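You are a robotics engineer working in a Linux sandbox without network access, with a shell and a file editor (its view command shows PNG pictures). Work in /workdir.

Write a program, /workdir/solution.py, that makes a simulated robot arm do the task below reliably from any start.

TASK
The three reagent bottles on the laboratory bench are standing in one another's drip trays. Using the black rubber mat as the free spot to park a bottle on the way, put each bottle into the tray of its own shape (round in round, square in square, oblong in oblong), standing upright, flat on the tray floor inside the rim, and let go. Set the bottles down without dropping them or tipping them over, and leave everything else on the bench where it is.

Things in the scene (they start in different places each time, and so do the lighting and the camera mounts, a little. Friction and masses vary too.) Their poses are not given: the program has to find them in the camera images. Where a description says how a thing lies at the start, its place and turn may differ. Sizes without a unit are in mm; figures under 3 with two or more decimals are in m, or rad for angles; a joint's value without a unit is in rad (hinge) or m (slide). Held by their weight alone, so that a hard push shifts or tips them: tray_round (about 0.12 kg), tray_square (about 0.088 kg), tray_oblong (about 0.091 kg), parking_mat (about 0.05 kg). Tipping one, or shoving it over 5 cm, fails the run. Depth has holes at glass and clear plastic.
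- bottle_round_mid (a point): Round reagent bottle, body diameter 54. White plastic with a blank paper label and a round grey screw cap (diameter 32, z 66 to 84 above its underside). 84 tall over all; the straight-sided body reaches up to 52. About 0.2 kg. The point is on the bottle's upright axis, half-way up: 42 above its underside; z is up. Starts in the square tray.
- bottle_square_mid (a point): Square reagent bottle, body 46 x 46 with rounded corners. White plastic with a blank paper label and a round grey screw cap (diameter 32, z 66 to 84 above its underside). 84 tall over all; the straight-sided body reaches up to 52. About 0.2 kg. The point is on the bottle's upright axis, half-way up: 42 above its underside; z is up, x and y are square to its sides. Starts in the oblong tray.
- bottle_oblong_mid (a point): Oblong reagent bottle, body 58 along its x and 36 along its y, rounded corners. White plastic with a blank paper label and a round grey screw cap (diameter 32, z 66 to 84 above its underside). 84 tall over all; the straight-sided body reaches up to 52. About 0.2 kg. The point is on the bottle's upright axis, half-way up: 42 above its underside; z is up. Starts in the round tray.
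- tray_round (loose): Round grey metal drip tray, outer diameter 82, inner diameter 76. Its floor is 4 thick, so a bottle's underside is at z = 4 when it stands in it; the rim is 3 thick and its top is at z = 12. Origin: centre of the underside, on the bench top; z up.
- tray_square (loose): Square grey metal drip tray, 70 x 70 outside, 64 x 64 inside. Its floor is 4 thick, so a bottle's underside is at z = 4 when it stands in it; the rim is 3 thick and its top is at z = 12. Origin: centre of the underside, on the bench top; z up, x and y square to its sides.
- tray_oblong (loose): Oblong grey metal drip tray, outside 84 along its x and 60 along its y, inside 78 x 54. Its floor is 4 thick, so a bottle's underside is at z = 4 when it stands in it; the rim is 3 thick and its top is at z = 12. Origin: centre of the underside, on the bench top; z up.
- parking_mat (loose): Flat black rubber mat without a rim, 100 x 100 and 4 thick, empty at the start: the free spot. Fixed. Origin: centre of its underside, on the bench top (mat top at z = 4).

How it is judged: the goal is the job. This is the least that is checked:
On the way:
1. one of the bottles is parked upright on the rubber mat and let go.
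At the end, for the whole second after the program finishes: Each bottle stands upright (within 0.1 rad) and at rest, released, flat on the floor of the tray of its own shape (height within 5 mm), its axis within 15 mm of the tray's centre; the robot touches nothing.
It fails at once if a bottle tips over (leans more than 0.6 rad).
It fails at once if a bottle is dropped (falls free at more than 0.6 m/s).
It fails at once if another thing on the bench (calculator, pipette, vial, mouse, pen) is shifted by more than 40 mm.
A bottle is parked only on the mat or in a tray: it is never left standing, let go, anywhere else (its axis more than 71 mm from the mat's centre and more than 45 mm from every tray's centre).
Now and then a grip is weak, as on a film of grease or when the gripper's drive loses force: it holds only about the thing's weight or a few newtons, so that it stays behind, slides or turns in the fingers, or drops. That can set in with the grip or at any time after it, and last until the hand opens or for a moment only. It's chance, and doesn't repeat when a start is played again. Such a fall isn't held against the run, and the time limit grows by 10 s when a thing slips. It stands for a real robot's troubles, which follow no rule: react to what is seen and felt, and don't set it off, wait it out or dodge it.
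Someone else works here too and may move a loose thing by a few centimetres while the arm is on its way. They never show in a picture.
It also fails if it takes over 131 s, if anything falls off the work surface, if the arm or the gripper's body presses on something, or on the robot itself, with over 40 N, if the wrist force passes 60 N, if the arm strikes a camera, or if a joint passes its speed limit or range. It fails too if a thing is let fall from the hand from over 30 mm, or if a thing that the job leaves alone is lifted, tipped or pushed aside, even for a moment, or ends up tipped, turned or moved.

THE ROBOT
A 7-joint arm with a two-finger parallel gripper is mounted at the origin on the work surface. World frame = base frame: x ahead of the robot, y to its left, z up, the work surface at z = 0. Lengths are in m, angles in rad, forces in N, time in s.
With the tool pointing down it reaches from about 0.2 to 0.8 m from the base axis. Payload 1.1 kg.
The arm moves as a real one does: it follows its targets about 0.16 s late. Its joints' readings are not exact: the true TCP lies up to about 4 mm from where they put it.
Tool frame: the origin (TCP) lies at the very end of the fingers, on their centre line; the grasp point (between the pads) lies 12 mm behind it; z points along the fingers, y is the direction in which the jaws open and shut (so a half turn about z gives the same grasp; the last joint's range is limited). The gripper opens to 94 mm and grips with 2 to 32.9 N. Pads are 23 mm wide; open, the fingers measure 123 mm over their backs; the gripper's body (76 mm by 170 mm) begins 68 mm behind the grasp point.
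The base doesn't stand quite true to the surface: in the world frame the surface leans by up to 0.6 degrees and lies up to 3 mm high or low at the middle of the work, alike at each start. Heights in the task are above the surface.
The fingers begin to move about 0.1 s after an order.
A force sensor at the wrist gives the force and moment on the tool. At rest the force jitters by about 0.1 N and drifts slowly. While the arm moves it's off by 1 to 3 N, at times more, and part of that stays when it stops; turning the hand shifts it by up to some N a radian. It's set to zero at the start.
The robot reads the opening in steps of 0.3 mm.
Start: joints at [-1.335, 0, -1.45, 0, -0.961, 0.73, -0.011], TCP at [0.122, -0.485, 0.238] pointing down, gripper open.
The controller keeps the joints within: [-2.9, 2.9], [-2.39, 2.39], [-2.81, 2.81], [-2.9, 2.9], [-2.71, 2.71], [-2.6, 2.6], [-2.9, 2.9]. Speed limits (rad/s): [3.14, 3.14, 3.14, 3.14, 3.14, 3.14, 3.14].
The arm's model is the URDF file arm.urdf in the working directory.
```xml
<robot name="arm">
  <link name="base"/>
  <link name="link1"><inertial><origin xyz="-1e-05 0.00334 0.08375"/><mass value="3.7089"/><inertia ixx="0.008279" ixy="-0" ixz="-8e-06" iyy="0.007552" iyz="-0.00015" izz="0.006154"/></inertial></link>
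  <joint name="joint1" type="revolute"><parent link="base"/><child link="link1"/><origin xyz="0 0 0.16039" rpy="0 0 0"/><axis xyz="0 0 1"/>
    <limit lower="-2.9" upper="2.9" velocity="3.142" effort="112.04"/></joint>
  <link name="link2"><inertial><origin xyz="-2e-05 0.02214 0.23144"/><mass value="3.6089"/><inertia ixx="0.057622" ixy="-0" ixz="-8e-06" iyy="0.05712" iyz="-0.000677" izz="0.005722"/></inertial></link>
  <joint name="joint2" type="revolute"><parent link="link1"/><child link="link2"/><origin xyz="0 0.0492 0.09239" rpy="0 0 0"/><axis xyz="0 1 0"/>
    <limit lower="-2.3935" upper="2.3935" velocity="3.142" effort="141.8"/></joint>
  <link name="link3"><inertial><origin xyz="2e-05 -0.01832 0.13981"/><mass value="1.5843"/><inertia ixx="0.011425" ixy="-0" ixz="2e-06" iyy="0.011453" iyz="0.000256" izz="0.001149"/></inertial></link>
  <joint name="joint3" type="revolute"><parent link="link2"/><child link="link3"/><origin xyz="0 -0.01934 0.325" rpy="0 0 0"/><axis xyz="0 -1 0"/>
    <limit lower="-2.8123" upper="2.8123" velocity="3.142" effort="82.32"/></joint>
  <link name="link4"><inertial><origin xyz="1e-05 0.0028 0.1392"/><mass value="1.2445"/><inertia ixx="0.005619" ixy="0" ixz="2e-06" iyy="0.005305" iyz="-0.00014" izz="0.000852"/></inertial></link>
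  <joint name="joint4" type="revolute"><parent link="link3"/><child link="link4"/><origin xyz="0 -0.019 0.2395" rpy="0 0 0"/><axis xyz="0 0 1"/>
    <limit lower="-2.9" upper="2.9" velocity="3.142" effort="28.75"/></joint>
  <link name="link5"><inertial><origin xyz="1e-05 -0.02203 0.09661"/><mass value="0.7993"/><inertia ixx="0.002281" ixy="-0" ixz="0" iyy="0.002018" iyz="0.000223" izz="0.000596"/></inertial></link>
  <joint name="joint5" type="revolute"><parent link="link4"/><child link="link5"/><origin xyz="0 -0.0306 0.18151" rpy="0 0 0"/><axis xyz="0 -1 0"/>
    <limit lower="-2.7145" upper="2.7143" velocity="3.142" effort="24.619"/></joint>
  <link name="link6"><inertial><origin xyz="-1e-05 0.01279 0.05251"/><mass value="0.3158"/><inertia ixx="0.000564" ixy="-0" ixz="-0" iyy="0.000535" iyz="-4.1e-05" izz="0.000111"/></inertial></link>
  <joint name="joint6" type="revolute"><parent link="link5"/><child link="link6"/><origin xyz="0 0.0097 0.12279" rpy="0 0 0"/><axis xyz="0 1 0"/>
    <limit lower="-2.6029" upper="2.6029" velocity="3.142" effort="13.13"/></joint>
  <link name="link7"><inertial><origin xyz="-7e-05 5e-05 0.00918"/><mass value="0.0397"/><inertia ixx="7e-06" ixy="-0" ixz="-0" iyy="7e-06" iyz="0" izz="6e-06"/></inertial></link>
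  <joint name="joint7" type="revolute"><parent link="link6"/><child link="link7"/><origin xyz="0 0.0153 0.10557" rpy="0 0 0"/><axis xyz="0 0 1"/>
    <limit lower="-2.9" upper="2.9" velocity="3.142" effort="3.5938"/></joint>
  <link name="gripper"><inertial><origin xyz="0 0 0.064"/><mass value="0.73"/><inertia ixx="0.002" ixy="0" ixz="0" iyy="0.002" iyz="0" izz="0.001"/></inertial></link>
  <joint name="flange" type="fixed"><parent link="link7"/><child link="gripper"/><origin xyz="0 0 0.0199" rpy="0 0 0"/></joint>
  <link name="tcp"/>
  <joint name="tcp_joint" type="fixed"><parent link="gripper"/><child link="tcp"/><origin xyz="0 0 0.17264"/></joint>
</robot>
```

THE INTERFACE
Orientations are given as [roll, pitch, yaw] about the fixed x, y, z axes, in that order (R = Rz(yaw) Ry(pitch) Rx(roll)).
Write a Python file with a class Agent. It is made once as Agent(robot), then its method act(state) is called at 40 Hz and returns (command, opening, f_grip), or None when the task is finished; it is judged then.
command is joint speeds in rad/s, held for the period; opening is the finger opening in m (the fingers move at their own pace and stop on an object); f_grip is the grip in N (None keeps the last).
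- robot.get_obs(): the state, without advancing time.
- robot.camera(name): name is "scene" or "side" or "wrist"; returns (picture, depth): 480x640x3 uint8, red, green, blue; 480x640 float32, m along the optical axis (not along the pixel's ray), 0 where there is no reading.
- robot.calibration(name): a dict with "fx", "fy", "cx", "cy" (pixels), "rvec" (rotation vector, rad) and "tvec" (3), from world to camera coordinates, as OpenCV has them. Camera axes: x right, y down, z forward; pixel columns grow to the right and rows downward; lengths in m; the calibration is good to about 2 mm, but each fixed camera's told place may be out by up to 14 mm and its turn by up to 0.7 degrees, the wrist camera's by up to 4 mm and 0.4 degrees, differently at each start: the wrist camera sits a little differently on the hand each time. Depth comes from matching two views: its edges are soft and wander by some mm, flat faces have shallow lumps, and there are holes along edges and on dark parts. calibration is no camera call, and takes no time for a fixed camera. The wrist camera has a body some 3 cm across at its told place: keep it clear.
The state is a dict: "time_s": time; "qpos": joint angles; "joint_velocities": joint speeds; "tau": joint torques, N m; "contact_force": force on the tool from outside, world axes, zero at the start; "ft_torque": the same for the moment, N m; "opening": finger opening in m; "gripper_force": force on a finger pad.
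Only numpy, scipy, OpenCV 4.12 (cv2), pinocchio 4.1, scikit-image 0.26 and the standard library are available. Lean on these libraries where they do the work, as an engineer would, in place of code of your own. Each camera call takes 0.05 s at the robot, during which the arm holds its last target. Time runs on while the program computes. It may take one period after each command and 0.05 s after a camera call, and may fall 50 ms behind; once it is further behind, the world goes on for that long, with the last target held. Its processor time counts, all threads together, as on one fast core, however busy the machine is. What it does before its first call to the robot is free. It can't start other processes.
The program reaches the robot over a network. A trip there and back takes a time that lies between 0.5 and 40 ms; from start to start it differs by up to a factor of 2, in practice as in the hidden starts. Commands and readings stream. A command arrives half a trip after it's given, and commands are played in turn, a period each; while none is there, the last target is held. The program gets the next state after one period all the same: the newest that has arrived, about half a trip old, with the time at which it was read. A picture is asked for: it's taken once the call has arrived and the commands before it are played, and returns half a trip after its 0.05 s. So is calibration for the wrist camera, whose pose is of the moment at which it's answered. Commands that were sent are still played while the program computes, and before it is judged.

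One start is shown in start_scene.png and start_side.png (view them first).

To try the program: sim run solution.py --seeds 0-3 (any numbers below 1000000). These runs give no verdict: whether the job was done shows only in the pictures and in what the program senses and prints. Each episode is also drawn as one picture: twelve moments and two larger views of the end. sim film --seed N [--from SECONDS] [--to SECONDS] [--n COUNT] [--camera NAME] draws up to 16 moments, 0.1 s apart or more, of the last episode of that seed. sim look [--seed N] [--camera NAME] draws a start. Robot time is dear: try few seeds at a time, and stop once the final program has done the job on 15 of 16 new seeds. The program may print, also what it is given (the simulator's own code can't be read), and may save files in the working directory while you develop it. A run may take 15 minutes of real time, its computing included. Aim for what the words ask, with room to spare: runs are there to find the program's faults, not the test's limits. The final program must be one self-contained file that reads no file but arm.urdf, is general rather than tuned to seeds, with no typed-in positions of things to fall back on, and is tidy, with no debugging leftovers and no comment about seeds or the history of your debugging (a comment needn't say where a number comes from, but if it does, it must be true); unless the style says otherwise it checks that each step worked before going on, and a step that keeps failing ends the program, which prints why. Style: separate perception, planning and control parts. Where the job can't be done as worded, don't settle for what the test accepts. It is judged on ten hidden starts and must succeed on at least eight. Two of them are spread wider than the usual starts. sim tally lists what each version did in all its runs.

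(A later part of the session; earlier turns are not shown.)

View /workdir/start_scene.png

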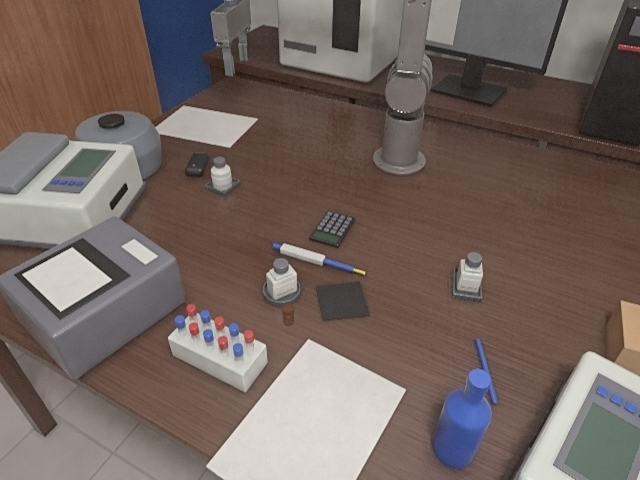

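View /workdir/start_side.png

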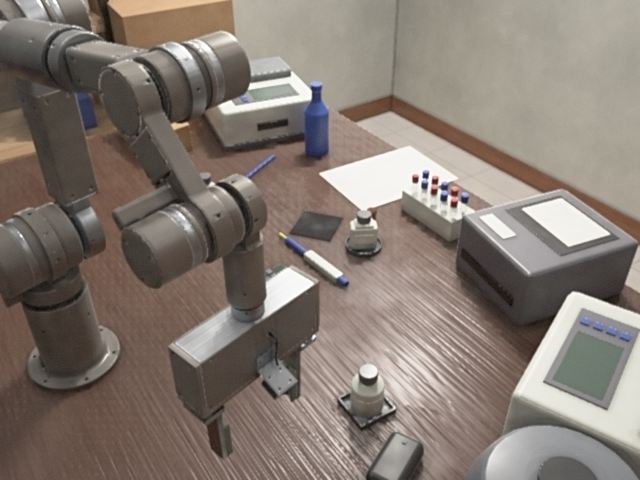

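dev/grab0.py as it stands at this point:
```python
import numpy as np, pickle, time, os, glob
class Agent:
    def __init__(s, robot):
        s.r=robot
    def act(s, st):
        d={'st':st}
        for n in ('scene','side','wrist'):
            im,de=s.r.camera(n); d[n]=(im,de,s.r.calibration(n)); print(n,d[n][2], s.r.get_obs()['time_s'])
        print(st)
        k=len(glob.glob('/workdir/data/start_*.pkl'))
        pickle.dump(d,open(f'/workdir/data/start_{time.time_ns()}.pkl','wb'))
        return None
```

```bash
cd /workdir; cat > solution.py <<'E'
"""Sort three reagent bottles into the drip trays of their own shape, by way of a parking mat.

Perception  finds things roughly with the fixed cameras and fits shape models to wrist depth.
Planning    chooses the next transfer, the turn of the hand and a route over clear bench.
Control     turns tool paths into joint speeds and works the gripper.
Task        ties them together and checks every step.

Poses are pinocchio SE3 objects. The frame of a bottle is at the centre of its underside, that of
a spot (a tray or the mat) at the centre of its floor, both with z up. Units: m, rad, N, s.
"""
import itertools
from dataclasses import dataclass

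import cv2
import numpy as np
import pinocchio as pin
from scipy import ndimage
from scipy.optimize import least_squares
from scipy.special import expit
from skimage.graph import route_through_array
from skimage.morphology import disk

# ================================================================================================
# Geometry
# ================================================================================================


@dataclass(frozen=True)
class Outline:
    """A rectangle with rounded corners, or a circle, seen from above."""
    half_x: float
    half_y: float
    radius: float

    def distance(self, x, y):
        """Signed distance from the outline, negative inside."""
        dx = np.abs(x) - self.half_x + self.radius
        dy = np.abs(y) - self.half_y + self.radius
        outside = np.hypot(np.maximum(dx, 0), np.maximum(dy, 0))
        return outside + np.minimum(np.maximum(dx, dy), 0) - self.radius

    @property
    def symmetry(self):
        """A turn that maps the outline onto itself."""
        if self.radius == self.half_x:
            return np.pi / 6
        return np.pi / 2 if self.half_x == self.half_y else np.pi

    def distinct_yaws(self, step):
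        return [0.0] if self.radius == self.half_x else np.arange(0, self.symmetry, step)


MAT = "mat"
BOTTLES = {"round": Outline(0.027, 0.027, 0.027),
           "square": Outline(0.023, 0.023, 0.005),
           "oblong": Outline(0.029, 0.018, 0.005)}
SPOTS = {"round": Outline(0.041, 0.041, 0.041),
         "square": Outline(0.035, 0.035, 0.0),
         "oblong": Outline(0.042, 0.030, 0.0),
         MAT: Outline(0.050, 0.050, 0.0)}
FIRST_TRAY = {"round": "square", "square": "oblong", "oblong": "round"}
BODY_TOP, SHOULDER_TOP, BOTTLE_TOP, CAP_RADIUS = 0.0555, 0.062, 0.084, 0.016
SHOULDER_SCALE = 0.68
FLOOR_TOP, RIM_TOP, RIM_WIDTH = 0.004, 0.012, 0.003

MAX_OPENING, PAD_WIDTH, FINGER_THICKNESS = 0.094, 0.023, 0.0145
PALM_DEPTH = 0.080          # from the fingertips to the gripper's body
JAW_SPARE = 0.026           # how much wider than a bottle the jaws open
GRASP_HEIGHT = 0.020        # fingertips above the underside of a held bottle
LOOK_HEIGHT = 0.16          # fingertips above the bench for a look with the wrist camera
REACH = (0.22, 0.80)


def make_pose(position, yaw=0.0, pitch=0.0, roll=0.0):
    return pin.SE3(pin.rpy.rpyToMatrix(float(roll), float(pitch), float(yaw)),
                   np.array(position, float))


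FLIP = make_pose([0, 0, 0], roll=np.pi)                 # from z up to the tool's z down
GRASP = make_pose([0, 0, GRASP_HEIGHT]) * FLIP          # the tool in a held bottle's frame


def raised(pose, height):
    return make_pose([0, 0, height]) * pose


def yaw_of(pose):
    return np.arctan2(pose.rotation[1, 0], pose.rotation[0, 0])


def lean_of(pose):
    return np.arccos(np.clip(pose.rotation[2, 2], -1, 1))


def xy_of(pose):
    return pose.translation[:2].copy()


def gap(a, b):
    """Horizontal distance between two poses."""
    return np.linalg.norm(xy_of(a) - xy_of(b))


def to_frame(pose, points):
    return (points - pose.translation) @ pose.rotation


def from_frame(pose, points):
    return points @ pose.rotation.T + pose.translation


def to_coords(tool):
    """Tool pose as x, y, z, twist, pitch, roll. At zero twist the tool's x points at the base."""
    x, y, z = tool.translation
    roll, pitch, yaw = pin.rpy.matrixToRpy((tool * FLIP).rotation)
    return np.array([x, y, z, (yaw - np.arctan2(y, x)) % (2 * np.pi) - np.pi, pitch, roll])


def from_coords(coords):
    x, y, z, twist, pitch, roll = coords
    return make_pose([x, y, z], np.arctan2(y, x) + np.pi + twist, pitch, roll) * FLIP


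class Grid:
    """A square raster on the bench, indexed by [x, y]."""

    def __init__(self, centre, half_size, cell):
        half = int(round(half_size / cell))
        self.cell, self.size = cell, 2 * half + 1
        self.corner = np.asarray(centre, float) - half * cell
        self.xy = self.corner + cell * np.moveaxis(np.indices((self.size, self.size)), 0, -1)

    def index(self, points):
        """The cells under points; points beyond the edge fall into the outermost cells."""
        ij = np.rint((points[..., :2] - self.corner) / self.cell).astype(int)
        return tuple(np.clip(ij, 0, self.size - 1).T)

    def highest(self, points, heights, empty=0.0):
        image = np.full((self.size, self.size), empty)
        np.maximum.at(image, self.index(points), heights)
        return np.pad(image[1:-1, 1:-1], 1, constant_values=empty)

    def within(self, centre, radius):
        return np.linalg.norm(self.xy - centre, axis=-1) < radius


BENCH = Grid((0, 0), 1.0, 0.01)

# ================================================================================================
# Perception
# ================================================================================================


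def camera_pose(calibration):
    rotation = cv2.Rodrigues(np.asarray(calibration["rvec"], float))[0]
    return pin.SE3(rotation, np.asarray(calibration["tvec"], float)).inverse()


class View:
    """One picture as world points, with their heights above the bench plane fitted to them."""

    def __init__(self, picture, depth, calibration, camera, tool, stride=1):
        self.picture, self.depth, self.camera, self.tool = picture, depth, camera, tool
        self.focal = np.array([calibration["fx"], calibration["fy"]])
        self.centre = np.array([calibration["cx"], calibration["cy"]])
        window = np.ones((3, 3), np.uint8)
        spread = cv2.dilate(depth, window) - cv2.erode(np.where(depth > 0, depth, 99), window)
        sound = (depth > 0) & (spread < 0.05 * depth)       # drops pixels smeared across edges
        v, u = (stride * i for i in np.nonzero(sound[::stride, ::stride]))
        self.points = camera.translation + self.rays(u, v) * depth[v, u, None]
        self.plane = self._fit_bench(picture[v, u], depth[v, u])
        self.heights = self.points[:, 2] - self.bench_z(self.points)

    def rays(self, u, v):
        slopes = (np.stack([u, v], -1) - self.centre) / self.focal
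        return slopes @ self.camera.rotation[:, :2].T + self.camera.rotation[:, 2]

    def pixels(self, points):
        local = to_frame(self.camera, points)
        return local[..., :2] / np.maximum(local[..., 2:], 1e-3) * self.focal + self.centre

    def bench_z(self, points):
        return points[..., :2] @ self.plane[:2] + self.plane[2]

    def _fit_bench(self, colours, depths):
        """RANSAC on the more colourful low points, which leaves out paper, trays and the mat."""
        low = np.flatnonzero((np.abs(self.points[:, 2]) < 0.04)
                             & (np.hypot(*self.points[:, :2].T) < 0.9))
        if len(low) < 100:
            return np.zeros(3)
        rng = np.random.default_rng(0)
        low = rng.choice(low, 2000)
        low = low[np.argsort(np.ptp(colours[low], axis=1) / (colours[low].max(1) + 20.0))[1000:]]
        basis, z = np.c_[self.points[low, :2], np.ones(len(low))], self.points[low, 2]
        triples = rng.integers(len(low), size=(40, 3))
        planes = (np.linalg.pinv(basis[triples]) @ z[triples, None])[..., 0]
        inliers = np.abs(planes @ basis.T - z) < 0.005 * depths[low]
        best = inliers[inliers.sum(1).argmax()]
        return np.linalg.lstsq(basis[best], z[best], rcond=None)[0]

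    def near(self, xy, radius):
        return np.hypot(*(self.points[:, :2] - xy).T) < radius

    def relief(self):
        """Heights over BENCH of all that is lower than the fingertips."""
        below = self.points[:, 2] < self.tool.translation[2] - 0.03
        return BENCH.highest(self.points[below], self.heights[below])

    def glass(self):
        """Places on the bench with a hole in the depth that is wider than those along edges."""
        holes = cv2.morphologyEx((self.depth == 0).astype(np.uint8), cv2.MORPH_OPEN, disk(4))
        v, u = np.nonzero(holes)
        rays = self.rays(u, v)
        rays = rays[rays[:, 2] < -0.1]
        origin = self.camera.translation
        return origin + rays * ((0.02 - origin[2]) / rays[:, 2:])


def thinned(points, count):
    return points[::max(1, len(points) // count)]


def mount_error(view, opening):
    """How far the wrist camera misplaces things in the tool frame, judged from an open finger."""
    x, y, z = to_frame(view.tool, view.points).T
    finger = (np.abs(z + 0.022) < 0.015) & (np.abs(y - opening / 2) < 0.025) & (np.abs(x) < 0.02)
    pad = finger & (np.abs(x) < 0.005)
    if pad.sum() < 30:
        return np.zeros(3)
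    pad_y = np.median(y[pad])
    flank = finger & (np.abs(y - pad_y - 0.006) < 0.003)
    error_x = np.median(x[flank]) + PAD_WIDTH / 2 if flank.sum() >= 30 else 0.0
    return np.clip([error_x, pad_y - opening / 2, 0.0], -0.006, 0.006)


def tall_blobs(relief):
    """The separate things that are no wider than a bottle: (cells, centre, top height)."""
    labels, _ = ndimage.label(relief > 0.04, np.ones((3, 3)))
    for label, box in enumerate(ndimage.find_objects(labels), 1):
        if max(labels[box].shape) * BENCH.cell < 0.105:
            cells = labels == label
            top = relief[cells].max()
            yield cells, BENCH.xy[cells & (relief > top - 0.015)].mean(0), top


def bottle_candidates(view):
    return [xy for cells, xy, top in tall_blobs(view.relief())
            if cells.sum() >= 9 and 0.07 < top < 0.11 and 0.15 < np.hypot(*xy) < REACH[1] + 0.02]


def mat_candidates(view):
    """Centres of dark, colourless, flat patches of the mat's size, the likeliest first."""
    points = np.dstack([BENCH.xy, view.bench_z(BENCH.xy) + FLOOR_TOP])
    pixels = view.pixels(points).astype(np.float32)
    colours = cv2.remap(cv2.blur(view.picture, (3, 3)), pixels, None, cv2.INTER_NEAREST)
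    seen = colours.any(-1) & BENCH.within((0, 0), REACH[1] + 0.07) & ~BENCH.within((0, 0), 0.15)
    value = colours.max(-1).astype(float)
    saturation = np.ptp(colours, axis=-1) / (value + 10)
    matlike = (seen & (value < 0.9 * np.median(value[seen])) & (view.relief() < 0.014)
               & (saturation < 0.5 * np.median(saturation[seen]))).astype(np.float32)
    inside, around = np.pad(disk(5), 4), disk(9) - np.pad(disk(7), 2)
    score = cv2.filter2D(matlike, -1, inside / inside.sum() - around / around.sum())
    peaks = (score == ndimage.maximum_filter(score, 11)) & (score > 0.4)
    return list(BENCH.xy[peaks][np.argsort(-score[peaks])])


def bottle_distance(shape, points):
    """Signed distance from a bottle's surface of points in its frame."""
    x, y, z = points.T
    outline = BOTTLES[shape]

    def prism(side, top, rounding):
        side, end = side + rounding, np.maximum(z - top, -z) + rounding
        outside = np.hypot(np.maximum(side, 0), np.maximum(end, 0))
        return outside + np.minimum(np.maximum(side, end), 0) - rounding

    shoulder = SHOULDER_SCALE * outline.distance(x / SHOULDER_SCALE, y / SHOULDER_SCALE)
    return np.minimum.reduce([prism(outline.distance(x, y), BODY_TOP, 0.004),
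                              prism(shoulder, SHOULDER_TOP, 0.002),
                              prism(np.hypot(x, y) - CAP_RADIUS, BOTTLE_TOP, 0.001)])


def align_bottle(shape, points, start, free):
    """Refine the free ones of x, y, z, yaw, pitch, roll: (share of the points explained, pose)."""
    def pose_at(values):
        step = np.zeros(6)
        step[free] = values
        return start * make_pose(step[:3], *(25 * step[3:]))

    fit = least_squares(lambda values: bottle_distance(shape, to_frame(pose_at(values), points)),
                        np.zeros(len(free)), loss="cauchy", f_scale=0.0015, x_scale=0.005,
                        ftol=1e-4, max_nfev=20)
    return np.mean(np.abs(fit.fun) < 0.002), pose_at(fit.x)


def find_bottle(view, xy, shapes):
    """The shape and pose of the bottle that stands at xy, or None if none of the shapes fits."""
    points = view.points[view.near(xy, 0.045) & (np.abs(view.heights - 0.065) < 0.045)]
    if len(points) < 500:
        return None
    top = np.percentile(points[:, 2], 97)
    base = np.r_[points[points[:, 2] > top - 0.006, :2].mean(0), top - BOTTLE_TOP]
    body = points[:, 2] < base[2] + BODY_TOP
    points = np.vstack([thinned(points[body], 500), thinned(points[~body], 250)])
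    fits = []
    for shape in shapes:
        starts = [make_pose(base, yaw) for yaw in BOTTLES[shape].distinct_yaws(0.15)]
        misfits = [np.abs(bottle_distance(shape, to_frame(s, points))).mean() for s in starts]
        share, pose = align_bottle(shape, points, starts[np.argmin(misfits)], [0, 1, 2, 3, 4, 5])
        fits.append((share, shape, pose))
    share, shape, pose = max(fits)
    if share < 0.8:
        return None
    if lean_of(pose) < 0.06:
        upright = make_pose(pose.translation, yaw_of(pose))
        _, pose = align_bottle(shape, points, upright, [0, 1, 2, 3])
    return shape, pose


def find_held_bottle(view, shape, opening, grasp):
    """The tool's pose in the frame of the bottle between the pads, or None if none is there.

    The pads let a bottle slide in their plane and turn about the jaws' axis, and no more."""
    points = to_frame(view.tool, view.points[view.heights > RIM_TOP + 0.002])
    points = points[np.all(np.abs(points) < [0.055, opening / 2 - 0.003, 0.075], axis=1)]
    if len(points) < 100:
        return None
    points = thinned(points, 300)
    cap = np.percentile(points[:, 2], 3)
    starts = [grasp.inverse()] + [make_pose([0, 0, cap + BOTTLE_TOP]) * FLIP]
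    starts += [make_pose([0, 0, 0], pitch=pitch) * starts[1] for pitch in (-0.35, 0.35)]
    fits = []
    for start in starts:
        fits.append(align_bottle(shape, points, start, [0, 2, 4]))
        if fits[-1][0] > 0.88:
            break
    share, pose = max(fits, key=lambda fit: fit[0])
    return pose.inverse() if share > 0.7 else None


def spot_distance(name, x, y, yaw, points):
    """Signed distance of points from the outer edge of a spot that lies at x, y, yaw."""
    dx, dy, cos, sin = points[..., 0] - x, points[..., 1] - y, np.cos(yaw), np.sin(yaw)
    return SPOTS[name].distance(cos * dx + sin * dy, cos * dy - sin * dx)


def spot_profile(name, distance):
    """A spot's height across its edge, as blurred by the depth camera."""
    floor = FLOOR_TOP * expit(-distance / 0.0007)
    if name == MAT:
        return floor
    return floor + (RIM_TOP - FLOOR_TOP) * np.exp(-((distance + RIM_WIDTH / 2) / 0.002) ** 2)


def align_spot(view, name, start):
    """A spot's pose refined from one within a few mm, or None if its edge is not seen there."""
    guess = np.array([*xy_of(start), yaw_of(start), 0.0])
    low = view.near(guess[:2], 0.085) & (view.heights < RIM_TOP + 0.003)
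    samples = np.c_[view.points[low, :2], view.heights[low]]
    samples = samples[np.abs(spot_distance(name, *guess[:3], samples)) < 0.009]
    if len(samples) < 1000:
        return None
    samples = thinned(samples, 2000)

    def misfit(values):
        return (spot_profile(name, spot_distance(name, *values[:3], samples))
                + values[3] - samples[:, 2])

    fit = least_squares(lambda step: misfit(guess + step), np.zeros(4), loss="soft_l1",
                        f_scale=0.002, x_scale=[0.002, 0.002, 0.05, 0.002], max_nfev=30)
    if np.var(fit.fun) > 0.35 * np.var(samples[:, 2]):
        return None
    x, y, yaw, lift = guess + fit.x
    return make_pose([x, y, view.bench_z(np.array([x, y])) + lift + FLOOR_TOP], yaw)


def find_spot(view, name, xy):
    """The pose of a tray or the mat within some cm of xy, or None.

    Matches the pattern of bench, floor and rim heights at every place and turn."""
    grid, patch = Grid(xy, 0.15, 0.002), Grid((0, 0), 0.078, 0.002)
    low = view.near(xy, 0.2) & (view.heights < RIM_TOP + 0.003)
    heights = grid.highest(view.points[low], view.heights[low], empty=-1.0)
    level = np.digitize(heights, [0.003, 0.008])
    votes = [np.where(heights < -0.5, 0, np.where(level == k, 1, -1)).astype(np.float32)
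             for k in range(3)]
    matches = []
    for yaw in SPOTS[name].distinct_yaws(0.07):
        edge = spot_distance(name, 0, 0, yaw, patch.xy)
        rim = np.abs(edge + RIM_WIDTH / 2) < RIM_WIDTH / 2
        weights = [np.abs(edge - 0.005) < 0.003, np.abs(edge + 0.009) < 0.003, 3 * rim]
        if name == MAT:
            weights = [np.abs(edge - 0.004) < 0.003, np.abs(edge + 0.005) < 0.005]
        score = sum(cv2.matchTemplate(vote, weight.astype(np.float32), cv2.TM_CCORR)
                    for vote, weight in zip(votes, weights))
        i, j = np.add(np.unravel_index(score.argmax(), score.shape), patch.size // 2)
        matches.append((score.max(), *grid.xy[i, j], yaw))
    _, x, y, yaw = max(matches)
    return align_spot(view, name, make_pose([x, y, 0], yaw))


class Cameras:
    """Takes views. The wrist camera's mount is corrected once, against the robot's own finger."""

    def __init__(self, robot, tool, opening):
        self.robot = robot
        self.calibrations = {name: robot.calibration(name) for name in ("scene", "side", "wrist")}
        self.mount = tool.inverse() * camera_pose(self.calibrations["wrist"])
        self.mount = make_pose(-mount_error(self.view("wrist", tool), opening)) * self.mount

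    def view(self, name, tool, stride=1):
        calibration = self.calibrations[name]
        camera = tool * self.mount if name == "wrist" else camera_pose(calibration)
        return View(*self.robot.camera(name), calibration, camera, tool, stride)


# ================================================================================================
# Planning
# ================================================================================================

GLASS_HEIGHT = 0.06         # assumed for things that the depth does not show
CLEARANCE = 0.014           # under a carried bottle
MAX_TWIST = 2.5


class World:
    """What is known of the bench: bottles, spots, and the heights of everything else."""

    def __init__(self):
        self.bottles, self.spots = {}, {}
        self.clutter = np.zeros((BENCH.size, BENCH.size))
        self.mat_used = False

    def add_clutter(self, view, bottle_places):
        relief = view.relief()
        for cells, xy, _ in list(tall_blobs(relief)):
            if any(np.linalg.norm(xy - place) < 0.06 for place in bottle_places):
                relief[ndimage.binary_dilation(cells, disk(2))] = 0
        relief[relief < 0.008] = 0
        np.maximum.at(relief, BENCH.index(view.glass()), GLASS_HEIGHT)
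        self.clutter = np.maximum(self.clutter, relief)

    def obstacles(self, radius, without=None):
        """The highest thing within a radius of each cell, leaving out one bottle."""
        heights = self.clutter.astype(np.float32)
        for shape, pose in self.bottles.items():
            if shape != without:
                cells = BENCH.within(xy_of(pose), 0.05)
                heights[cells] = np.maximum(heights[cells], FLOOR_TOP + BOTTLE_TOP)
        return cv2.dilate(heights, disk(round(radius / BENCH.cell)))

    def spot_under(self, shape):
        name = min(self.spots, key=lambda name: gap(self.spots[name], self.bottles[shape]))
        return name if gap(self.spots[name], self.bottles[shape]) < 0.07 else None

    def stands_on(self, shape, name):
        """Whether a bottle stands upright, flat on the floor of a spot and near its centre."""
        bottle, spot = self.bottles[shape], self.spots[name]
        return (gap(bottle, spot) < (0.009 if name == shape else 0.03) and lean_of(bottle) < 0.06
                and abs(bottle.translation[2] - spot.translation[2]) < 0.0035)


def next_transfer(world):
    """The bottle to move next and the spot to take it to, or None when all are home."""
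    astray = [shape for shape in BOTTLES if not world.stands_on(shape, shape)]
    if not astray:
        return None
    under = {shape: world.spot_under(shape) for shape in BOTTLES}

    def can_go_home(shape):
        return world.mat_used and all(under[other] != shape for other in BOTTLES if other != shape)

    def detour(shape):
        bottle, mat, home = world.bottles[shape], world.spots[MAT], world.spots[shape]
        return gap(bottle, mat) + gap(mat, home) - gap(bottle, home)

    unsafe = [s for s in astray if under[s] is None or not world.stands_on(s, under[s])]
    shape = min(unsafe or list(filter(can_go_home, astray)) or astray, key=detour)
    return shape, shape if can_go_home(shape) else MAT


def jaw_opening(shape):
    return 2 * BOTTLES[shape].half_y + JAW_SPARE


def hand_points(opening):
    """Points in the tool frame under the fingers, the gripper's body and the wrist camera."""
    back = opening / 2 + FINGER_THICKNESS
    fingers = itertools.product((-PAD_WIDTH / 2, PAD_WIDTH / 2), (-back, back), [0.0])
    palm = itertools.product((-0.038, 0, 0.038), np.linspace(-0.085, 0.085, 7), [-PALM_DEPTH])
    return np.array([*fingers, *palm, (-0.095, 0.02, -0.135)])


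def hand_options(world, shape, bottle, grasp):
    """The tool poses that hold a bottle at a pose, given its symmetry, as (cost, pose) pairs."""
    maps = [world.obstacles(margin, without=shape) for margin in (0.01, 0.02, 0.03)]
    hand, step = hand_points(jaw_opening(shape)), BOTTLES[shape].symmetry
    options = []
    for turn in np.arange(0, 2 * np.pi - step / 2, step):
        tool = bottle * make_pose([0, 0, 0], turn) * grasp
        twist, points = to_coords(tool)[3], from_frame(tool, hand)
        crowding = sum(np.any(m[BENCH.index(points)] > points[:, 2] - 0.008) for m in maps)
        if abs(twist) < MAX_TWIST:
            options.append((crowding ** 2 + 0.2 * twist ** 2, tool))
    return options


def plan_hand(world, shape, bottle, grasp, tool):
    """The best way to hold a bottle at a pose: clear of other things, with little turning."""
    twist = to_coords(tool)[3]
    return min(hand_options(world, shape, bottle, grasp),
               key=lambda option: option[0] + 0.3 * abs(to_coords(option[1])[3] - twist))[1]


def plan_travel(world, start, goal):
    """A direct path for the empty hand that rises over whatever is in the way."""
    path = np.linspace(to_coords(start), to_coords(goal), 60)
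    radius = np.hypot(path[:, 0], path[:, 1])
    path[:, :2] *= (np.maximum(radius, min(0.3, radius[0], radius[-1])) / radius)[:, None]
    return lifted_path(path, np.maximum(path[:, 2], world.obstacles(0.07)[BENCH.index(path)] + 0.03))


def plan_carry(world, shape, grasp, start, goal):
    """A path to just above a goal that keeps a bottle low over clear bench, around the clutter."""
    hang = grasp.translation[2]
    floor = np.maximum(world.obstacles(0.06, shape), world.obstacles(0.11, shape) - PALM_DEPTH - hang)
    cost = 1 + 3 * (floor > 0) + 150 * floor
    cost[BENCH.within((0, 0), 0.28) | ~BENCH.within((0, 0), 0.76)] += 30
    cells, _ = route_through_array(cv2.GaussianBlur(cost, (0, 0), 1.2),
                                   BENCH.index(xy_of(start)), BENCH.index(xy_of(goal)))
    route = np.vstack([xy_of(start), BENCH.xy[tuple(np.transpose(cells))][1:-1], xy_of(goal)])
    route = np.pad(route, ((12, 12), (0, 0)), "reflect", reflect_type="odd")
    route = ndimage.gaussian_filter1d(route, 3, axis=0)[12:-12]
    path = np.linspace(to_coords(start), to_coords(goal), len(route))
    path[:, :2] = route
    spots = np.array([pose.translation for pose in world.spots.values()])
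    weights = 1 / (np.sum((route[:, None] - spots[:, :2]) ** 2, axis=-1) + 1e-4)
    bench = weights @ spots[:, 2] / weights.sum(1) - FLOOR_TOP
    least = bench + np.maximum(floor[BENCH.index(path)], RIM_TOP) + CLEARANCE + hang
    return lifted_path(path, least)[:-1]


def lifted_path(path, least):
    """The path raised smoothly to at least the given heights, with vertical legs at both ends."""
    lifted = path.copy()
    lifted[:, 2] = ndimage.uniform_filter1d(ndimage.maximum_filter1d(least, 7), 7)
    return np.vstack([path[0], lifted, path[-1]])


# ================================================================================================
# Control
# ================================================================================================

PERIOD = 0.025
GRIP_FORCE = 30.0
TURN_SPEED, JOINT_SPEED = 1.3, 2.2
TRAVEL_SPEED, CARRY_SPEED, APPROACH_SPEED, TOUCH_SPEED = 0.45, 0.18, 0.08, 0.009


class Arm:
    """Motions are generators that yield one vector of joint speeds per period."""

    def __init__(self):
        self.model = pin.buildModelFromUrdf("arm.urdf")
        self.data = self.model.createData()
        self.frame = self.model.getFrameId("tcp")
        self.state = self.target = None
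        self.opening = MAX_OPENING

    def update(self, state):
        self.state = state
        if self.target is None:
            self.target = np.array(state["qpos"], float)

    def forward(self, joints):
        pin.framesForwardKinematics(self.model, self.data, np.asarray(joints, float))
        return self.data.oMf[self.frame].copy()

    def inverse(self, tool, joints):
        """Damped Newton steps. The spare freedom goes to bending joints 3 and 5 in proportion."""
        share = np.array([0, 0, -0.663, 0, 1, 0, 0])
        for _ in range(3):
            now = self.forward(joints)
            error = np.r_[tool.translation - now.translation,
                          pin.log3(tool.rotation @ now.rotation.T), -share @ joints]
            jacobian = np.vstack([pin.computeFrameJacobian(
                self.model, self.data, joints, self.frame, pin.LOCAL_WORLD_ALIGNED), share])
            joints = joints + np.linalg.solve(jacobian.T @ jacobian + 1e-4 * np.eye(7),
                                              jacobian.T @ error)
        return np.clip(joints, self.model.lowerPositionLimit + 0.05,
                       self.model.upperPositionLimit - 0.05)

    @property
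    def tool(self):
        return self.forward(self.state["qpos"])

    @property
    def commanded(self):
        return self.forward(self.target)

    def step_to(self, tool):
        speeds = (self.inverse(tool, self.target) - self.target) / PERIOD
        speeds /= max(1.0, np.abs(speeds).max() / JOINT_SPEED)
        self.target = self.target + speeds * PERIOD
        return speeds

    def hold(self, seconds):
        for _ in range(round(seconds / PERIOD)):
            yield np.zeros(7)

    def settle(self):
        yield from self.hold(0.25)
        for _ in range(20):
            if np.abs(self.state["joint_velocities"]).max() < 0.012:
                return
            yield np.zeros(7)

    def follow(self, path, speed, stop=None):
        """Run along rows of tool coordinates, and settle. False if stop() cut the motion short."""
        steps = np.diff(path, axis=0)
        times = np.r_[0, np.cumsum(np.hypot(np.linalg.norm(steps[:, :3], axis=1) / speed,
                                            np.linalg.norm(steps[:, 3:], axis=1) / TURN_SPEED))]
        ramp = np.hanning(round((0.2 + 0.9 * speed) / PERIOD))[1:-1]
        progress = np.cumsum(np.convolve(np.ones(int(times[-1] / PERIOD) + 1), ramp))
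        finished = True
        for time in times[-1] * progress / progress[-1]:
            if stop and stop():
                finished = False
                break
            yield self.step_to(from_coords([np.interp(time, times, column) for column in path.T]))
        yield from self.settle()
        return finished

    def move(self, tool, speed, stop=None):
        path = np.array([to_coords(self.commanded), to_coords(tool)])
        return (yield from self.follow(path, speed, stop))

    def lower(self, tool, speed, force):
        """Move down to a pose. False if the tool was pushed back with the given force before."""
        limit = self.state["contact_force"][2] + force
        return (yield from self.move(tool, speed, lambda: self.state["contact_force"][2] > limit))

    def set_jaws(self, opening):
        """Order an opening and wait until the fingers have stopped."""
        self.opening = opening
        yield from self.hold(0.25)
        for _ in range(15):
            before = self.state["opening"]
            yield from self.hold(0.1)
            if abs(self.state["opening"] - before) < 0.0005:
                return


# ================================================================================================
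# Task
# ================================================================================================

ATTEMPTS = 4
GLANCE_INTERVAL = 0.3       # between looks at a carried bottle


class GiveUp(Exception):
    """The job cannot be finished."""


class StepFailed(Exception):
    """A transfer went wrong, and may be tried again."""


def has_slipped(before, after):
    change = before * after.inverse()
    return np.linalg.norm(change.translation) > 0.004 or lean_of(change) > 0.07


class Task:
    """The sequence of steps, each a generator of joint speeds."""

    def __init__(self, robot, arm):
        self.arm, self.world = arm, World()
        self.cameras = Cameras(robot, arm.tool, arm.state["opening"])
        self.grasp = GRASP          # the tool in the frame of the held bottle, as last seen

    def run(self):
        try:
            yield from self.survey()
            for _ in range(ATTEMPTS):
                yield from self.sort()
                yield from self.review()
                if next_transfer(self.world) is None:
                    print("Done: each bottle was seen standing in its own tray.")
                    return
            raise GiveUp("the bottles do not stay in their trays")
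        except GiveUp as reason:
            print(f"Giving up: {reason}.")

    def sort(self):
        failures = 0
        while transfer := next_transfer(self.world):
            shape, name = transfer
            try:
                yield from self.pick(shape)
                yield from self.place(shape, name)
                failures = 0
            except StepFailed as reason:
                failures += 1
                print(f"At {self.arm.state['time_s']:.1f} s the {shape} bottle {reason}.")
                yield from self.withdraw(shape)
                if failures == ATTEMPTS:
                    raise GiveUp(f"{failures} transfers in a row failed") from reason

    # ---- looking -------------------------------------------------------------------------------

    def view(self, camera="wrist", stride=1):
        return self.cameras.view(camera, self.arm.tool, stride)

    def look_from(self, tool):
        yield from self.arm.follow(plan_travel(self.world, self.arm.commanded, tool), TRAVEL_SPEED)
        return self.view()

    def look_at(self, xy, height=LOOK_HEIGHT):
        xy = xy * np.clip(np.hypot(*xy), *REACH) / np.hypot(*xy)
        return (yield from self.look_from(from_coords([*xy, height, 0, 0, 0])))

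    def overview(self, source):
        """A wide view: from a fixed camera by name, or from the raised hand at a bearing."""
        if isinstance(source, str):
            return self.view(source)
        return (yield from self.look_at(0.5 * np.array([np.cos(source), np.sin(source)]), 0.33))

    def survey(self):
        """Find the bottles, their trays and the mat: roughly from afar, then each from close by."""
        world = self.world
        for source in ("scene", "side", 0.9, 0.3, -0.3, -0.9):
            wide = yield from self.overview(source)
            places = bottle_candidates(wide)
            if source == "scene":
                world.add_clutter(wide, places)
            stops = [(xy, False) for xy in places
                     if all(np.linalg.norm(xy - xy_of(b)) > 0.06 for b in world.bottles.values())]
            mats = [(xy, True) for xy in mat_candidates(wide)[:2]]
            stops = sorted(stops + mats[:1], key=lambda stop: np.arctan2(stop[0][1], stop[0][0]))
            for xy, is_mat in stops + mats[1:]:
                if MAT in world.spots if is_mat else len(world.bottles) == len(BOTTLES):
                    continue
                view = yield from self.look_at(xy)
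                world.add_clutter(view, places + [xy_of(b) for b in world.bottles.values()])
                if is_mat:
                    self.note_spot(view, MAT, xy)
                elif shape := self.note_bottle(view, xy, BOTTLES):
                    if not self.note_spot(view, FIRST_TRAY[shape], xy_of(world.bottles[shape])):
                        del world.bottles[shape]
            if len(world.spots) == len(SPOTS) and len(world.bottles) == len(BOTTLES):
                return
        raise GiveUp(f"found only the bottles {list(world.bottles)} and spots {list(world.spots)}")

    def note_bottle(self, view, xy, wanted):
        """Record the wanted bottle that a view shows nearest to xy, and return its shape."""
        for place in sorted(bottle_candidates(view), key=lambda place: np.linalg.norm(place - xy)):
            found = find_bottle(view, place, BOTTLES) if np.linalg.norm(place - xy) < 0.1 else None
            if found and found[0] in wanted:
                self.world.bottles[found[0]] = found[1]
                return found[0]
        return None

    def note_spot(self, view, name, xy):
        pose = find_spot(view, name, xy)
        if pose is not None:
            self.world.spots[name] = pose
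        return pose is not None

    def inspect(self, shape, view):
        """Update a bottle and the spot under it from a view, searching on if it isn't in there."""
        world = self.world
        if not self.note_bottle(view, xy_of(world.bottles[shape]), [shape]):
            view = yield from self.search(shape)
        if name := world.spot_under(shape):
            self.note_spot(view, name, xy_of(world.bottles[shape]))

    def search(self, shape):
        """Find a bottle that is not where it was expected, and return a close view of it."""
        last = xy_of(self.world.bottles[shape])
        others = [xy_of(pose) for other, pose in self.world.bottles.items() if other != shape]
        for camera in ("wrist", "scene", "side"):
            yield from self.look_at(last * (1 - 0.06 / np.hypot(*last)), 0.25)
            places = [xy for xy in bottle_candidates(self.view(camera))
                      if all(np.linalg.norm(xy - other) > 0.04 for other in others)]
            for xy in sorted(places, key=lambda place: np.linalg.norm(place - last))[:2]:
                view = yield from self.look_at(xy)
                if self.note_bottle(view, xy, [shape]):
                    return view
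        raise GiveUp(f"the {shape} bottle is not to be seen standing anywhere within reach")

    def review(self):
        """Look once more at the bottles that the hand is not above."""
        tool, bottles = self.arm.tool, self.world.bottles
        for shape in sorted(bottles, key=lambda shape: gap(bottles[shape], tool))[1:]:
            yield from self.inspect(shape, (yield from self.look_at(xy_of(bottles[shape]))))

    def held(self, shape, view):
        """The present grasp on a bottle, or None if it has left the fingers."""
        grasp = find_held_bottle(view, shape, self.arm.state["opening"], self.grasp)
        self.world.bottles[shape] = view.tool * (self.grasp if grasp is None else grasp).inverse()
        return grasp

    def slip_watch(self, shape):
        """A stop condition: the jaws have moved, or a glance shows the bottle shifting in them."""
        opening, glanced = self.arm.state["opening"], self.arm.state["time_s"]

        def slipping():
            nonlocal glanced
            if abs(self.arm.state["opening"] - opening) > 0.002:
                return True
            if self.arm.state["time_s"] < glanced + GLANCE_INTERVAL:
                return False
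            glanced = self.arm.state["time_s"]
            grasp = self.held(shape, self.view(stride=3))
            return grasp is None or has_slipped(self.grasp, grasp)

        return slipping

    # ---- handling ------------------------------------------------------------------------------

    def pick(self, shape):
        """Close in on a bottle, looking again on the way down, and grip its body."""
        arm, world = self.arm, self.world

        def aim():
            return plan_hand(world, shape, world.bottles[shape], GRASP, arm.commanded)

        arm.opening = jaw_opening(shape)
        for _ in range(ATTEMPTS):
            view = yield from self.look_from(raised(aim(), LOOK_HEIGHT - GRASP_HEIGHT))
            yield from self.inspect(shape, view)
            seen = world.bottles[shape]
            yield from arm.move(aim() * make_pose([0, 0, -0.08]), 2 * APPROACH_SPEED)
            found = find_bottle(self.view(), from_frame(seen, np.array([0, 0, 0.05]))[:2], [shape])
            if found and gap(found[1], seen) < 0.004:
                break
        else:
            raise StepFailed("could not be lined up with the fingers")
        if not (yield from arm.lower(aim(), APPROACH_SPEED, 6.0)):
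            raise StepFailed("could not be reached: the fingers met something")
        yield from arm.set_jaws(0.0)
        if abs(arm.state["opening"] - 2 * BOTTLES[shape].half_y) > 0.004:
            raise StepFailed("is not squarely between the fingers")
        self.grasp = GRASP
        self.check_grasp(shape)

    def check_grasp(self, shape):
        """Measure how the bottle sits in the fingers."""
        grasp = self.held(shape, self.view(stride=2))
        if grasp is None:
            raise StepFailed("is not in the fingers")
        self.grasp = grasp

    def carry(self, shape, bottle):
        """Bring the held bottle to just above a pose, stopping whenever it slips."""
        arm, world = self.arm, self.world
        for slips in range(ATTEMPTS):
            goal = plan_hand(world, shape, bottle, self.grasp, arm.commanded)
            path = plan_carry(world, shape, self.grasp, arm.commanded, goal)
            watch = self.slip_watch(shape)
            arrived = ((yield from arm.follow(path[:2], APPROACH_SPEED, watch)) and not watch()
                       and (yield from arm.follow(path[1:], CARRY_SPEED, watch)))
            self.check_grasp(shape)
            if arrived:
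                return
            print(f"At {arm.state['time_s']:.1f} s the {shape} bottle slipped in the fingers.")
            here, name = world.bottles[shape], world.spot_under(shape)
            over_spot = name is not None and gap(here, world.spots[name]) < 0.008
            if over_spot or self.grasp.translation[2] > BODY_TOP - 0.008:
                break
        view = self.view(stride=2)
        floor = world.spots[name].translation[2] if over_spot else view.bench_z(xy_of(here))
        yield from self.set_down(make_pose([*xy_of(here), floor], yaw_of(here)) * self.grasp)
        raise StepFailed("has to be gripped anew")

    def place(self, shape, name):
        """Carry the held bottle to a spot, see that the spot is still there, and set it down."""
        arm, world = self.arm, self.world
        for _ in range(ATTEMPTS):
            yield from self.carry(shape, world.spots[name])
            spot = align_spot(self.view(), name, world.spots[name])
            if spot is not None and gap(spot, world.spots[name]) < 0.006:
                break
            yield from self.relocate(shape, name)
        else:
            raise GiveUp(f"the {name} spot cannot be made out under the {shape} bottle")
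        world.spots[name] = spot
        yield from self.set_down(plan_hand(world, shape, spot, self.grasp, arm.commanded))
        yield from self.withdraw(shape)
        if not world.stands_on(shape, name):
            raise StepFailed(f"does not stand properly on the {name} spot")
        world.mat_used |= name == MAT

    def relocate(self, shape, name):
        """Find a spot that has been moved, taking the held bottle out of the camera's way."""
        spot = self.world.spots[name]
        for back in (0.06, 0.11):
            aside = make_pose(back * self.arm.commanded.rotation[:, 0] * [1, 1, 0]) * spot
            yield from self.carry(shape, aside)
            if self.note_spot(self.view(), name, xy_of(spot)):
                return

    def set_down(self, goal):
        """Lower the held bottle until it is felt to stand, at about the tool pose goal."""
        arm = self.arm
        height = arm.commanded.translation[2] - goal.translation[2]
        yield from arm.lower(raised(goal, np.clip(height, 0.003, 0.010)), APPROACH_SPEED, 6.0)
        yield from arm.lower(raised(goal, -0.005), TOUCH_SPEED, 3.0)

    def withdraw(self, shape):
        """Let go, rise clear and look at the result."""
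        arm = self.arm
        yield from arm.set_jaws(jaw_opening(shape))
        rise = max(0.0, LOOK_HEIGHT - arm.commanded.translation[2])
        yield from arm.move(arm.commanded * make_pose([0, 0, -rise]), 3 * APPROACH_SPEED)
        yield from self.inspect(shape, self.view())


class Agent:
    def __init__(self, robot):
        cv2.setNumThreads(1)
        self.robot, self.arm, self.steps = robot, Arm(), None

    def act(self, state):
        self.arm.update(state)
        if self.steps is None:
            self.steps = Task(self.robot, self.arm).run()
        speeds = next(self.steps, None)
        return None if speeds is None else (speeds, self.arm.opening, GRIP_FORCE)
E
cat > dev/t1.py <<'E'
import sys; sys.path.insert(0,'.')
from solution import *
import glob,pickle,time
np.set_printoptions(precision=4,suppress=True,linewidth=200)
arm=Arm()
def S(p): return None if p is None else (p.translation, round(float(yaw_of(p)),3), round(float(lean_of(p)),3))
for f in sorted(glob.glob('data/start_*')):
    d=pickle.load(open(f,'rb')); T=arm.forward(d['st']['qpos'])
    for n in ('scene','side'):
        t=time.time(); im,de,c=d[n]; v=View(im,de,c,camera_pose(c),T); print(n,v.plane,bottle_candidates(v),'MAT',mat_candidates(v),time.time()-t)
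    im,de,c=d['wrist']; print(mount_error(View(im,de,c,camera_pose(c),T),.0939))
for f in sorted(glob.glob('data/w_*')):
    rec,log=pickle.load(open(f,'rb'))
    for tag,im,de,c,st in rec:
        T=arm.forward(st['qpos']); t=time.time(); v=View(im,de,c,camera_pose(c),T); print(tag,round(time.time()-t,3),(T.inverse()*v.camera).translation)
        if tag=='bottle':
            print('  mount',mount_error(v,.0939))
            for xy in bottle_candidates(v):
                t=time.time(); r=find_bottle(v,xy,BOTTLES); t1=time.time()
                if r: print('  ',r[0],S(r[1]),S(find_spot(v,FIRST_TRAY[r[0]],xy+.02)),round(t1-t,3),round(time.time()-t1,3), [find_bottle(v,xy,[s]) is not None for s in BOTTLES]); sh=r[0]
        elif tag in('held','tray'):
            print('  ',S(find_spot(v,FIRST_TRAY[sh],xy+.02)))
        else: print(bottle_candidates(v),'MAT',mat_candidates(v))
q=np.array([-1.335, 0, -1.45, 0, -0.961, 0.73, -0.011])
for r in (.5,.4,.3,.22,.4,.6,.7,.8):
  for z in (.024,.16,.25):
    g=from_coords([0.1*r,-r*.995,z,0,0,0])
    for i in range(5): q=arm.inverse(g,q)
    print(r,z,q,np.linalg.norm(arm.forward(q).translation-g.translation).round(4))
E
OMP_NUM_THREADS=1 python3 dev/t1.py
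```

```text
scene [-0.0018  0.0136 -0.0116] [array([0.4557, 0.4071]), array([0.5013, 0.218 ]), array([ 0.5907, -0.176 ])] MAT [array([ 0.36, -0.25]), array([-0.65, -0.21]), array([-0.54,  0.61]), array([-0.64,  0.52]), array([-0.82,  0.04]), array([-0.53,  0.52]), array([-0.69,  0.15]), array([-0.7 , -0.02]), array([-0.74,  0.04])] 0.07846784591674805
side [0.0055 0.008  0.0049] [array([0.4717, 0.3883]), array([ 0.6088, -0.17  ])] MAT [array([ 0.38, -0.25])] 0.04812884330749512
[0. 0. 0.]
scene [ 0.0016 -0.0006 -0.0063] [array([0.3529, 0.3741]), array([0.6506, 0.2369]), array([ 0.7046, -0.0838])] MAT [array([ 0.54, -0.37]), array([-0.64,  0.52]), array([-0.53,  0.59]), array([-0.52,  0.51]), array([-0.82,  0.01]), array([-0.82,  0.  ]), array([-0.68,  0.13]), array([-0.74,  0.02])] 0.047775983810424805
side [-0.0022 -0.0097 -0.0093] [array([0.6621, 0.2479]), array([ 0.71 , -0.085])] MAT [array([ 0.54, -0.37])] 0.04448056221008301
[0.001  0.0025 0.    ]
scene [-0.0002  0.0082 -0.013 ] [array([0.3662, 0.2562]), array([ 0.5179, -0.1136]), array([ 0.5492, -0.2817])] MAT [array([0.66, 0.21]), array([-0.69,  0.1 ]), array([-0.69, -0.22])] 0.05222368240356445
side [-0.0095  0.0012 -0.0072] [array([ 0.5238, -0.1115]), array([ 0.5453, -0.2833])] MAT [array([0.66, 0.2 ]), array([0.14, 0.38])] 0.043944597244262695
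[0. 0. 0.]
scene [-0.0089  0.0114  0.0127] [array([ 0.49 , -0.195]), array([0.5507, 0.284 ]), array([0.6219, 0.1831])] MAT [array([ 0.67, -0.02]), array([-0.78, -0.24]), array([-0.71,  0.04]), array([-0.54,  0.6 ]), array([-0.4 , -0.11]), array([-0.61, -0.19]), array([-0.6 ,  0.53]), array([-0.54,  0.53]), array([-0.27, -0.09])] 0.053116559982299805
side [-0.014   0.0081  0.0004] [array([ 0.504 , -0.1893]), array([0.552, 0.267]), array([0.6286, 0.1843])] MAT [array([ 0.68, -0.02])] 0.04549264907836914
[0. 0. 0.]
scene 0.033 [ 0.5513  1.3195 -0.5344]
[array([0.3529, 0.3741]), array([0.6506, 0.2369]), array([ 0.7046, -0.0838])] MAT [array([ 0.54, -0.37]), array([-0.64,  0.52]), array([-0.53,  0.59]), array([-0.52,  0.51]), array([-0.82,  0.01]), array([-0.82,  0.  ]), array([-0.68,  0.13]), array([-0.74,  0.02])]
bottle 0.021 [-0.0779  0.0208 -0.1528]
  mount [0.001  0.0025 0.    ]
   round (array([ 0.7034, -0.08  ,  0.0066]), 0.452, 0.0) (array([ 0.7048, -0.0787,  0.0066]), 1.102, 0.0) 0.044 0.076 [True, True, False]
bottle 0.018 [-0.0778  0.0207 -0.153 ]
  mount [0.001  0.0025 0.    ]
   square (array([0.6514, 0.2421, 0.0076]), 0.067, 0.0) (array([0.6512, 0.2421, 0.0078]), 0.025, 0.0) 0.036 0.133 [False, True, True]
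bottle 0.017 [-0.0778  0.0207 -0.153 ]
  mount [0.001  0.0025 0.    ]
   oblong (array([0.3553, 0.3769, 0.0093]), 1.532, 0.0) (array([0.3543, 0.3778, 0.0092]), -0.848, 0.0) 0.039 0.027 [True, True, True]
bottle 0.017 [-0.0778  0.0207 -0.153 ]
  mount [0.001  0.0025 0.    ]
   oblong (array([0.3557, 0.3764, 0.0093]), 1.535, 0.0) (array([0.3546, 0.3776, 0.009 ]), 0.043, 0.0) 0.036 0.029 [True, True, True]
held 0.021 [-0.0778  0.0207 -0.153 ]
   (array([0.3536, 0.3753, 0.0091]), -0.678, 0.0)
tray 0.022 [-0.0777  0.0207 -0.1529]
   (array([0.3533, 0.3758, 0.0093]), 0.025, 0.0)
scene 0.017 [-0.6979 -0.6594 -0.6368]
[array([0.654, 0.236]), array([ 0.7046, -0.0838])] MAT [array([ 0.53, -0.35]), array([-0.22, -0.06]), array([-0.41, -0.12]), array([-0.64,  0.52]), array([-0.53,  0.59]), array([-0.52,  0.51]), array([-0.61,  0.12]), array([-0.82, -0.13]), array([-0.82,  0.02]), array([-0.71,  0.01])]
side 0.018 [ 1.1901 -0.5571 -0.6816]
[array([ 0.3779, -0.6114]), array([0.4111, 0.5878]), array([0.4975, 0.5875]), array([ 0.5057, -0.5743]), array([0.6655, 0.2473]), array([ 0.7133, -0.0827])] MAT [array([ 0.53, -0.35]), array([0.04, 0.54])]
scene 0.019 [ 0.5741  1.3219 -0.5409]
[array([ 0.5129, -0.3343]), array([0.595, 0.225]), array([ 0.6021, -0.0464])] MAT [array([0.4 , 0.15]), array([-0.81,  0.11]), array([-0.82, -0.1 ]), array([-0.5 ,  0.67]), array([-0.6 ,  0.41]), array([ 0.3 , -0.75]), array([-0.68,  0.41]), array([-0.68, -0.23]), array([-0.67,  0.2 ]), array([-0.74,  0.34])]
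bottle 0.017 [-0.0778  0.0208 -0.1529]
  mount [0.0007 0.003  0.    ]
   oblong (array([ 0.518 , -0.3295,  0.0021]), 0.751, 0.0) (array([ 0.519 , -0.3295,  0.002 ]), 0.049, 0.0) 0.038 0.026 [False, False, True]
bottle 0.017 [-0.0778  0.0207 -0.153 ]
  mount [0.0008 0.0029 0.    ]
   round (array([ 0.6081, -0.0433,  0.0024]), 0.798, 0.0) (array([ 0.6079, -0.0402,  0.0025]), 1.134, 0.0) 0.041 0.08 [True, True, False]
bottle 0.017 [-0.0778  0.0207 -0.153 ]
  mount [0.0007 0.0028 0.    ]
   square (array([0.6005, 0.2317, 0.003 ]), -0.041, 0.0) (array([0.6   , 0.2316, 0.0032]), 3.121, 0.0) 0.036 0.13 [True, True, True]
bottle 0.018 [-0.0778  0.0207 -0.153 ]
  mount [0.0006 0.003  0.    ]
   square (array([0.6003, 0.2316, 0.0029]), 1.523, 0.0) (array([0.6001, 0.2311, 0.0031]), 3.121, 0.0) 0.044 0.139 [False, True, True]
held 0.019 [-0.0778  0.0207 -0.153 ]
   (array([0.6001, 0.2311, 0.0031]), 3.121, 0.0)
tray 0.018 [-0.0777  0.0207 -0.1529]
   (array([0.6002, 0.232 , 0.0032]), 3.12, 0.0)
scene 0.017 [-0.7463 -0.0847 -0.65  ]
[array([-0.6195,  0.0425]), array([ 0.5112, -0.3388]), array([0.5425, 0.2075]), array([ 0.6018, -0.0482])] MAT [array([ 0.77, -0.27]), array([-0.81,  0.1 ]), array([-0.5 ,  0.67]), array([ 0.37, -0.66]), array([-0.51, -0.2 ]), array([0.16, 0.18]), array([0.14, 0.18]), array([0.15, 0.18]), array([0.19, 0.04]), array([-0.33, -0.06]), array([0.38, 0.15]), array([-0.6,  0.4]), array([-0.6 , -0.22]), array([-0.6 ,  0.25]), array([-0.78, -0.26]), array([-0.77, -0.26]), array([-0.6 , -0.07]), array([-0.77, -0.27]), array([-0.47, -0.27]), array([-0.71,  0.41])]
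side 0.018 [ 0.9939 -0.8765 -0.7124]
[array([ 0.508, -0.332]), array([0.5235, 0.193 ]), array([ 0.602, -0.048])] MAT [array([0.39, 0.15]), array([0.01, 0.62]), array([0.02, 0.62]), array([0.6 , 0.23]), array([0.6 , 0.24]), array([0.6 , 0.25]), array([0.64, 0.43]), array([0.65, 0.43])]
0.5 0.024 [-1.4812  0.2363 -1.638   0.     -1.086   0.1812 -0.0105] 0.0
0.5 0.16 [-1.4812  0.0566 -1.5438  0.     -1.0235  0.5177 -0.0105] 0.0
0.5 0.25 [-1.4812 -0.0047 -1.4343  0.     -0.9509  0.761  -0.0105] 0.0
0.4 0.024 [-1.4838  0.0026 -1.8893  0.     -1.2526 -0.0029 -0.0132] 0.0
0.4 0.16 [-1.4838 -0.2111 -1.7796  0.     -1.1799  0.3932 -0.0132] 0.0
0.4 0.25 [-1.4838 -0.2771 -1.6577  0.     -1.0991  0.6619 -0.0132] 0.0
0.3 0.024 [-1.4882 -0.2673 -2.1333  0.     -1.4144 -0.1389 -0.0175] 0.0
0.3 0.16 [-1.4882 -0.5153 -1.995   0.     -1.3227  0.3393 -0.0175] 0.0
0.3 0.25 [-1.4882 -0.5726 -1.8518  0.     -1.2277  0.6347 -0.0175] 0.0
0.22 0.024 [-1.4945 -0.5499 -2.3288  0.     -1.544  -0.1813 -0.0239] 0.0
0.22 0.16 [-1.4945 -0.8078 -2.1508  0.     -1.426   0.3727 -0.0239] 0.0
0.22 0.25 [-1.4945 -0.8356 -1.9832  0.     -1.3149  0.6791 -0.0239] 0.0
0.4 0.024 [-1.4838  0.0026 -1.8893  0.     -1.2526 -0.0029 -0.0132] 0.0
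0.4 0.16 [-1.4838 -0.2111 -1.7796  0.     -1.1799  0.3932 -0.0132] 0.0
0.4 0.25 [-1.4838 -0.2771 -1.6577  0.     -1.0991  0.6619 -0.0132] 0.0
0.6 0.024 [-1.4794  0.4628 -1.3687  0.     -0.9075  0.4026 -0.0088] 0.0
0.6 0.16 [-1.4794  0.3132 -1.2809  0.     -0.8492  0.6983 -0.0088] 0.0
0.6 0.25 [-1.4794  0.2635 -1.175   0.     -0.779   0.9241 -0.0088] 0.0
0.7 0.024 [-1.4781  0.7053 -1.0615  0.     -0.7038  0.6711 -0.0075] 0.0
0.7 0.16 [-1.4781  0.5856 -0.9697  0.     -0.6429  0.9435 -0.0075] 0.0
0.7 0.25 [-1.4781  0.5561 -0.8534  0.     -0.5658  1.1663 -0.0075] 0.0
0.8 0.024 [-1.4772  1.0103 -0.658   0.     -0.4362  1.0371 -0.0066] 0.0
0.8 0.16 [-1.4772  0.9385 -0.5291  0.     -0.3508  1.3232 -0.0066] 0.0
0.8 0.25 [-1.4772  0.9853 -0.3221  0.     -0.2136  1.6206 -0.0066] 0.0
```

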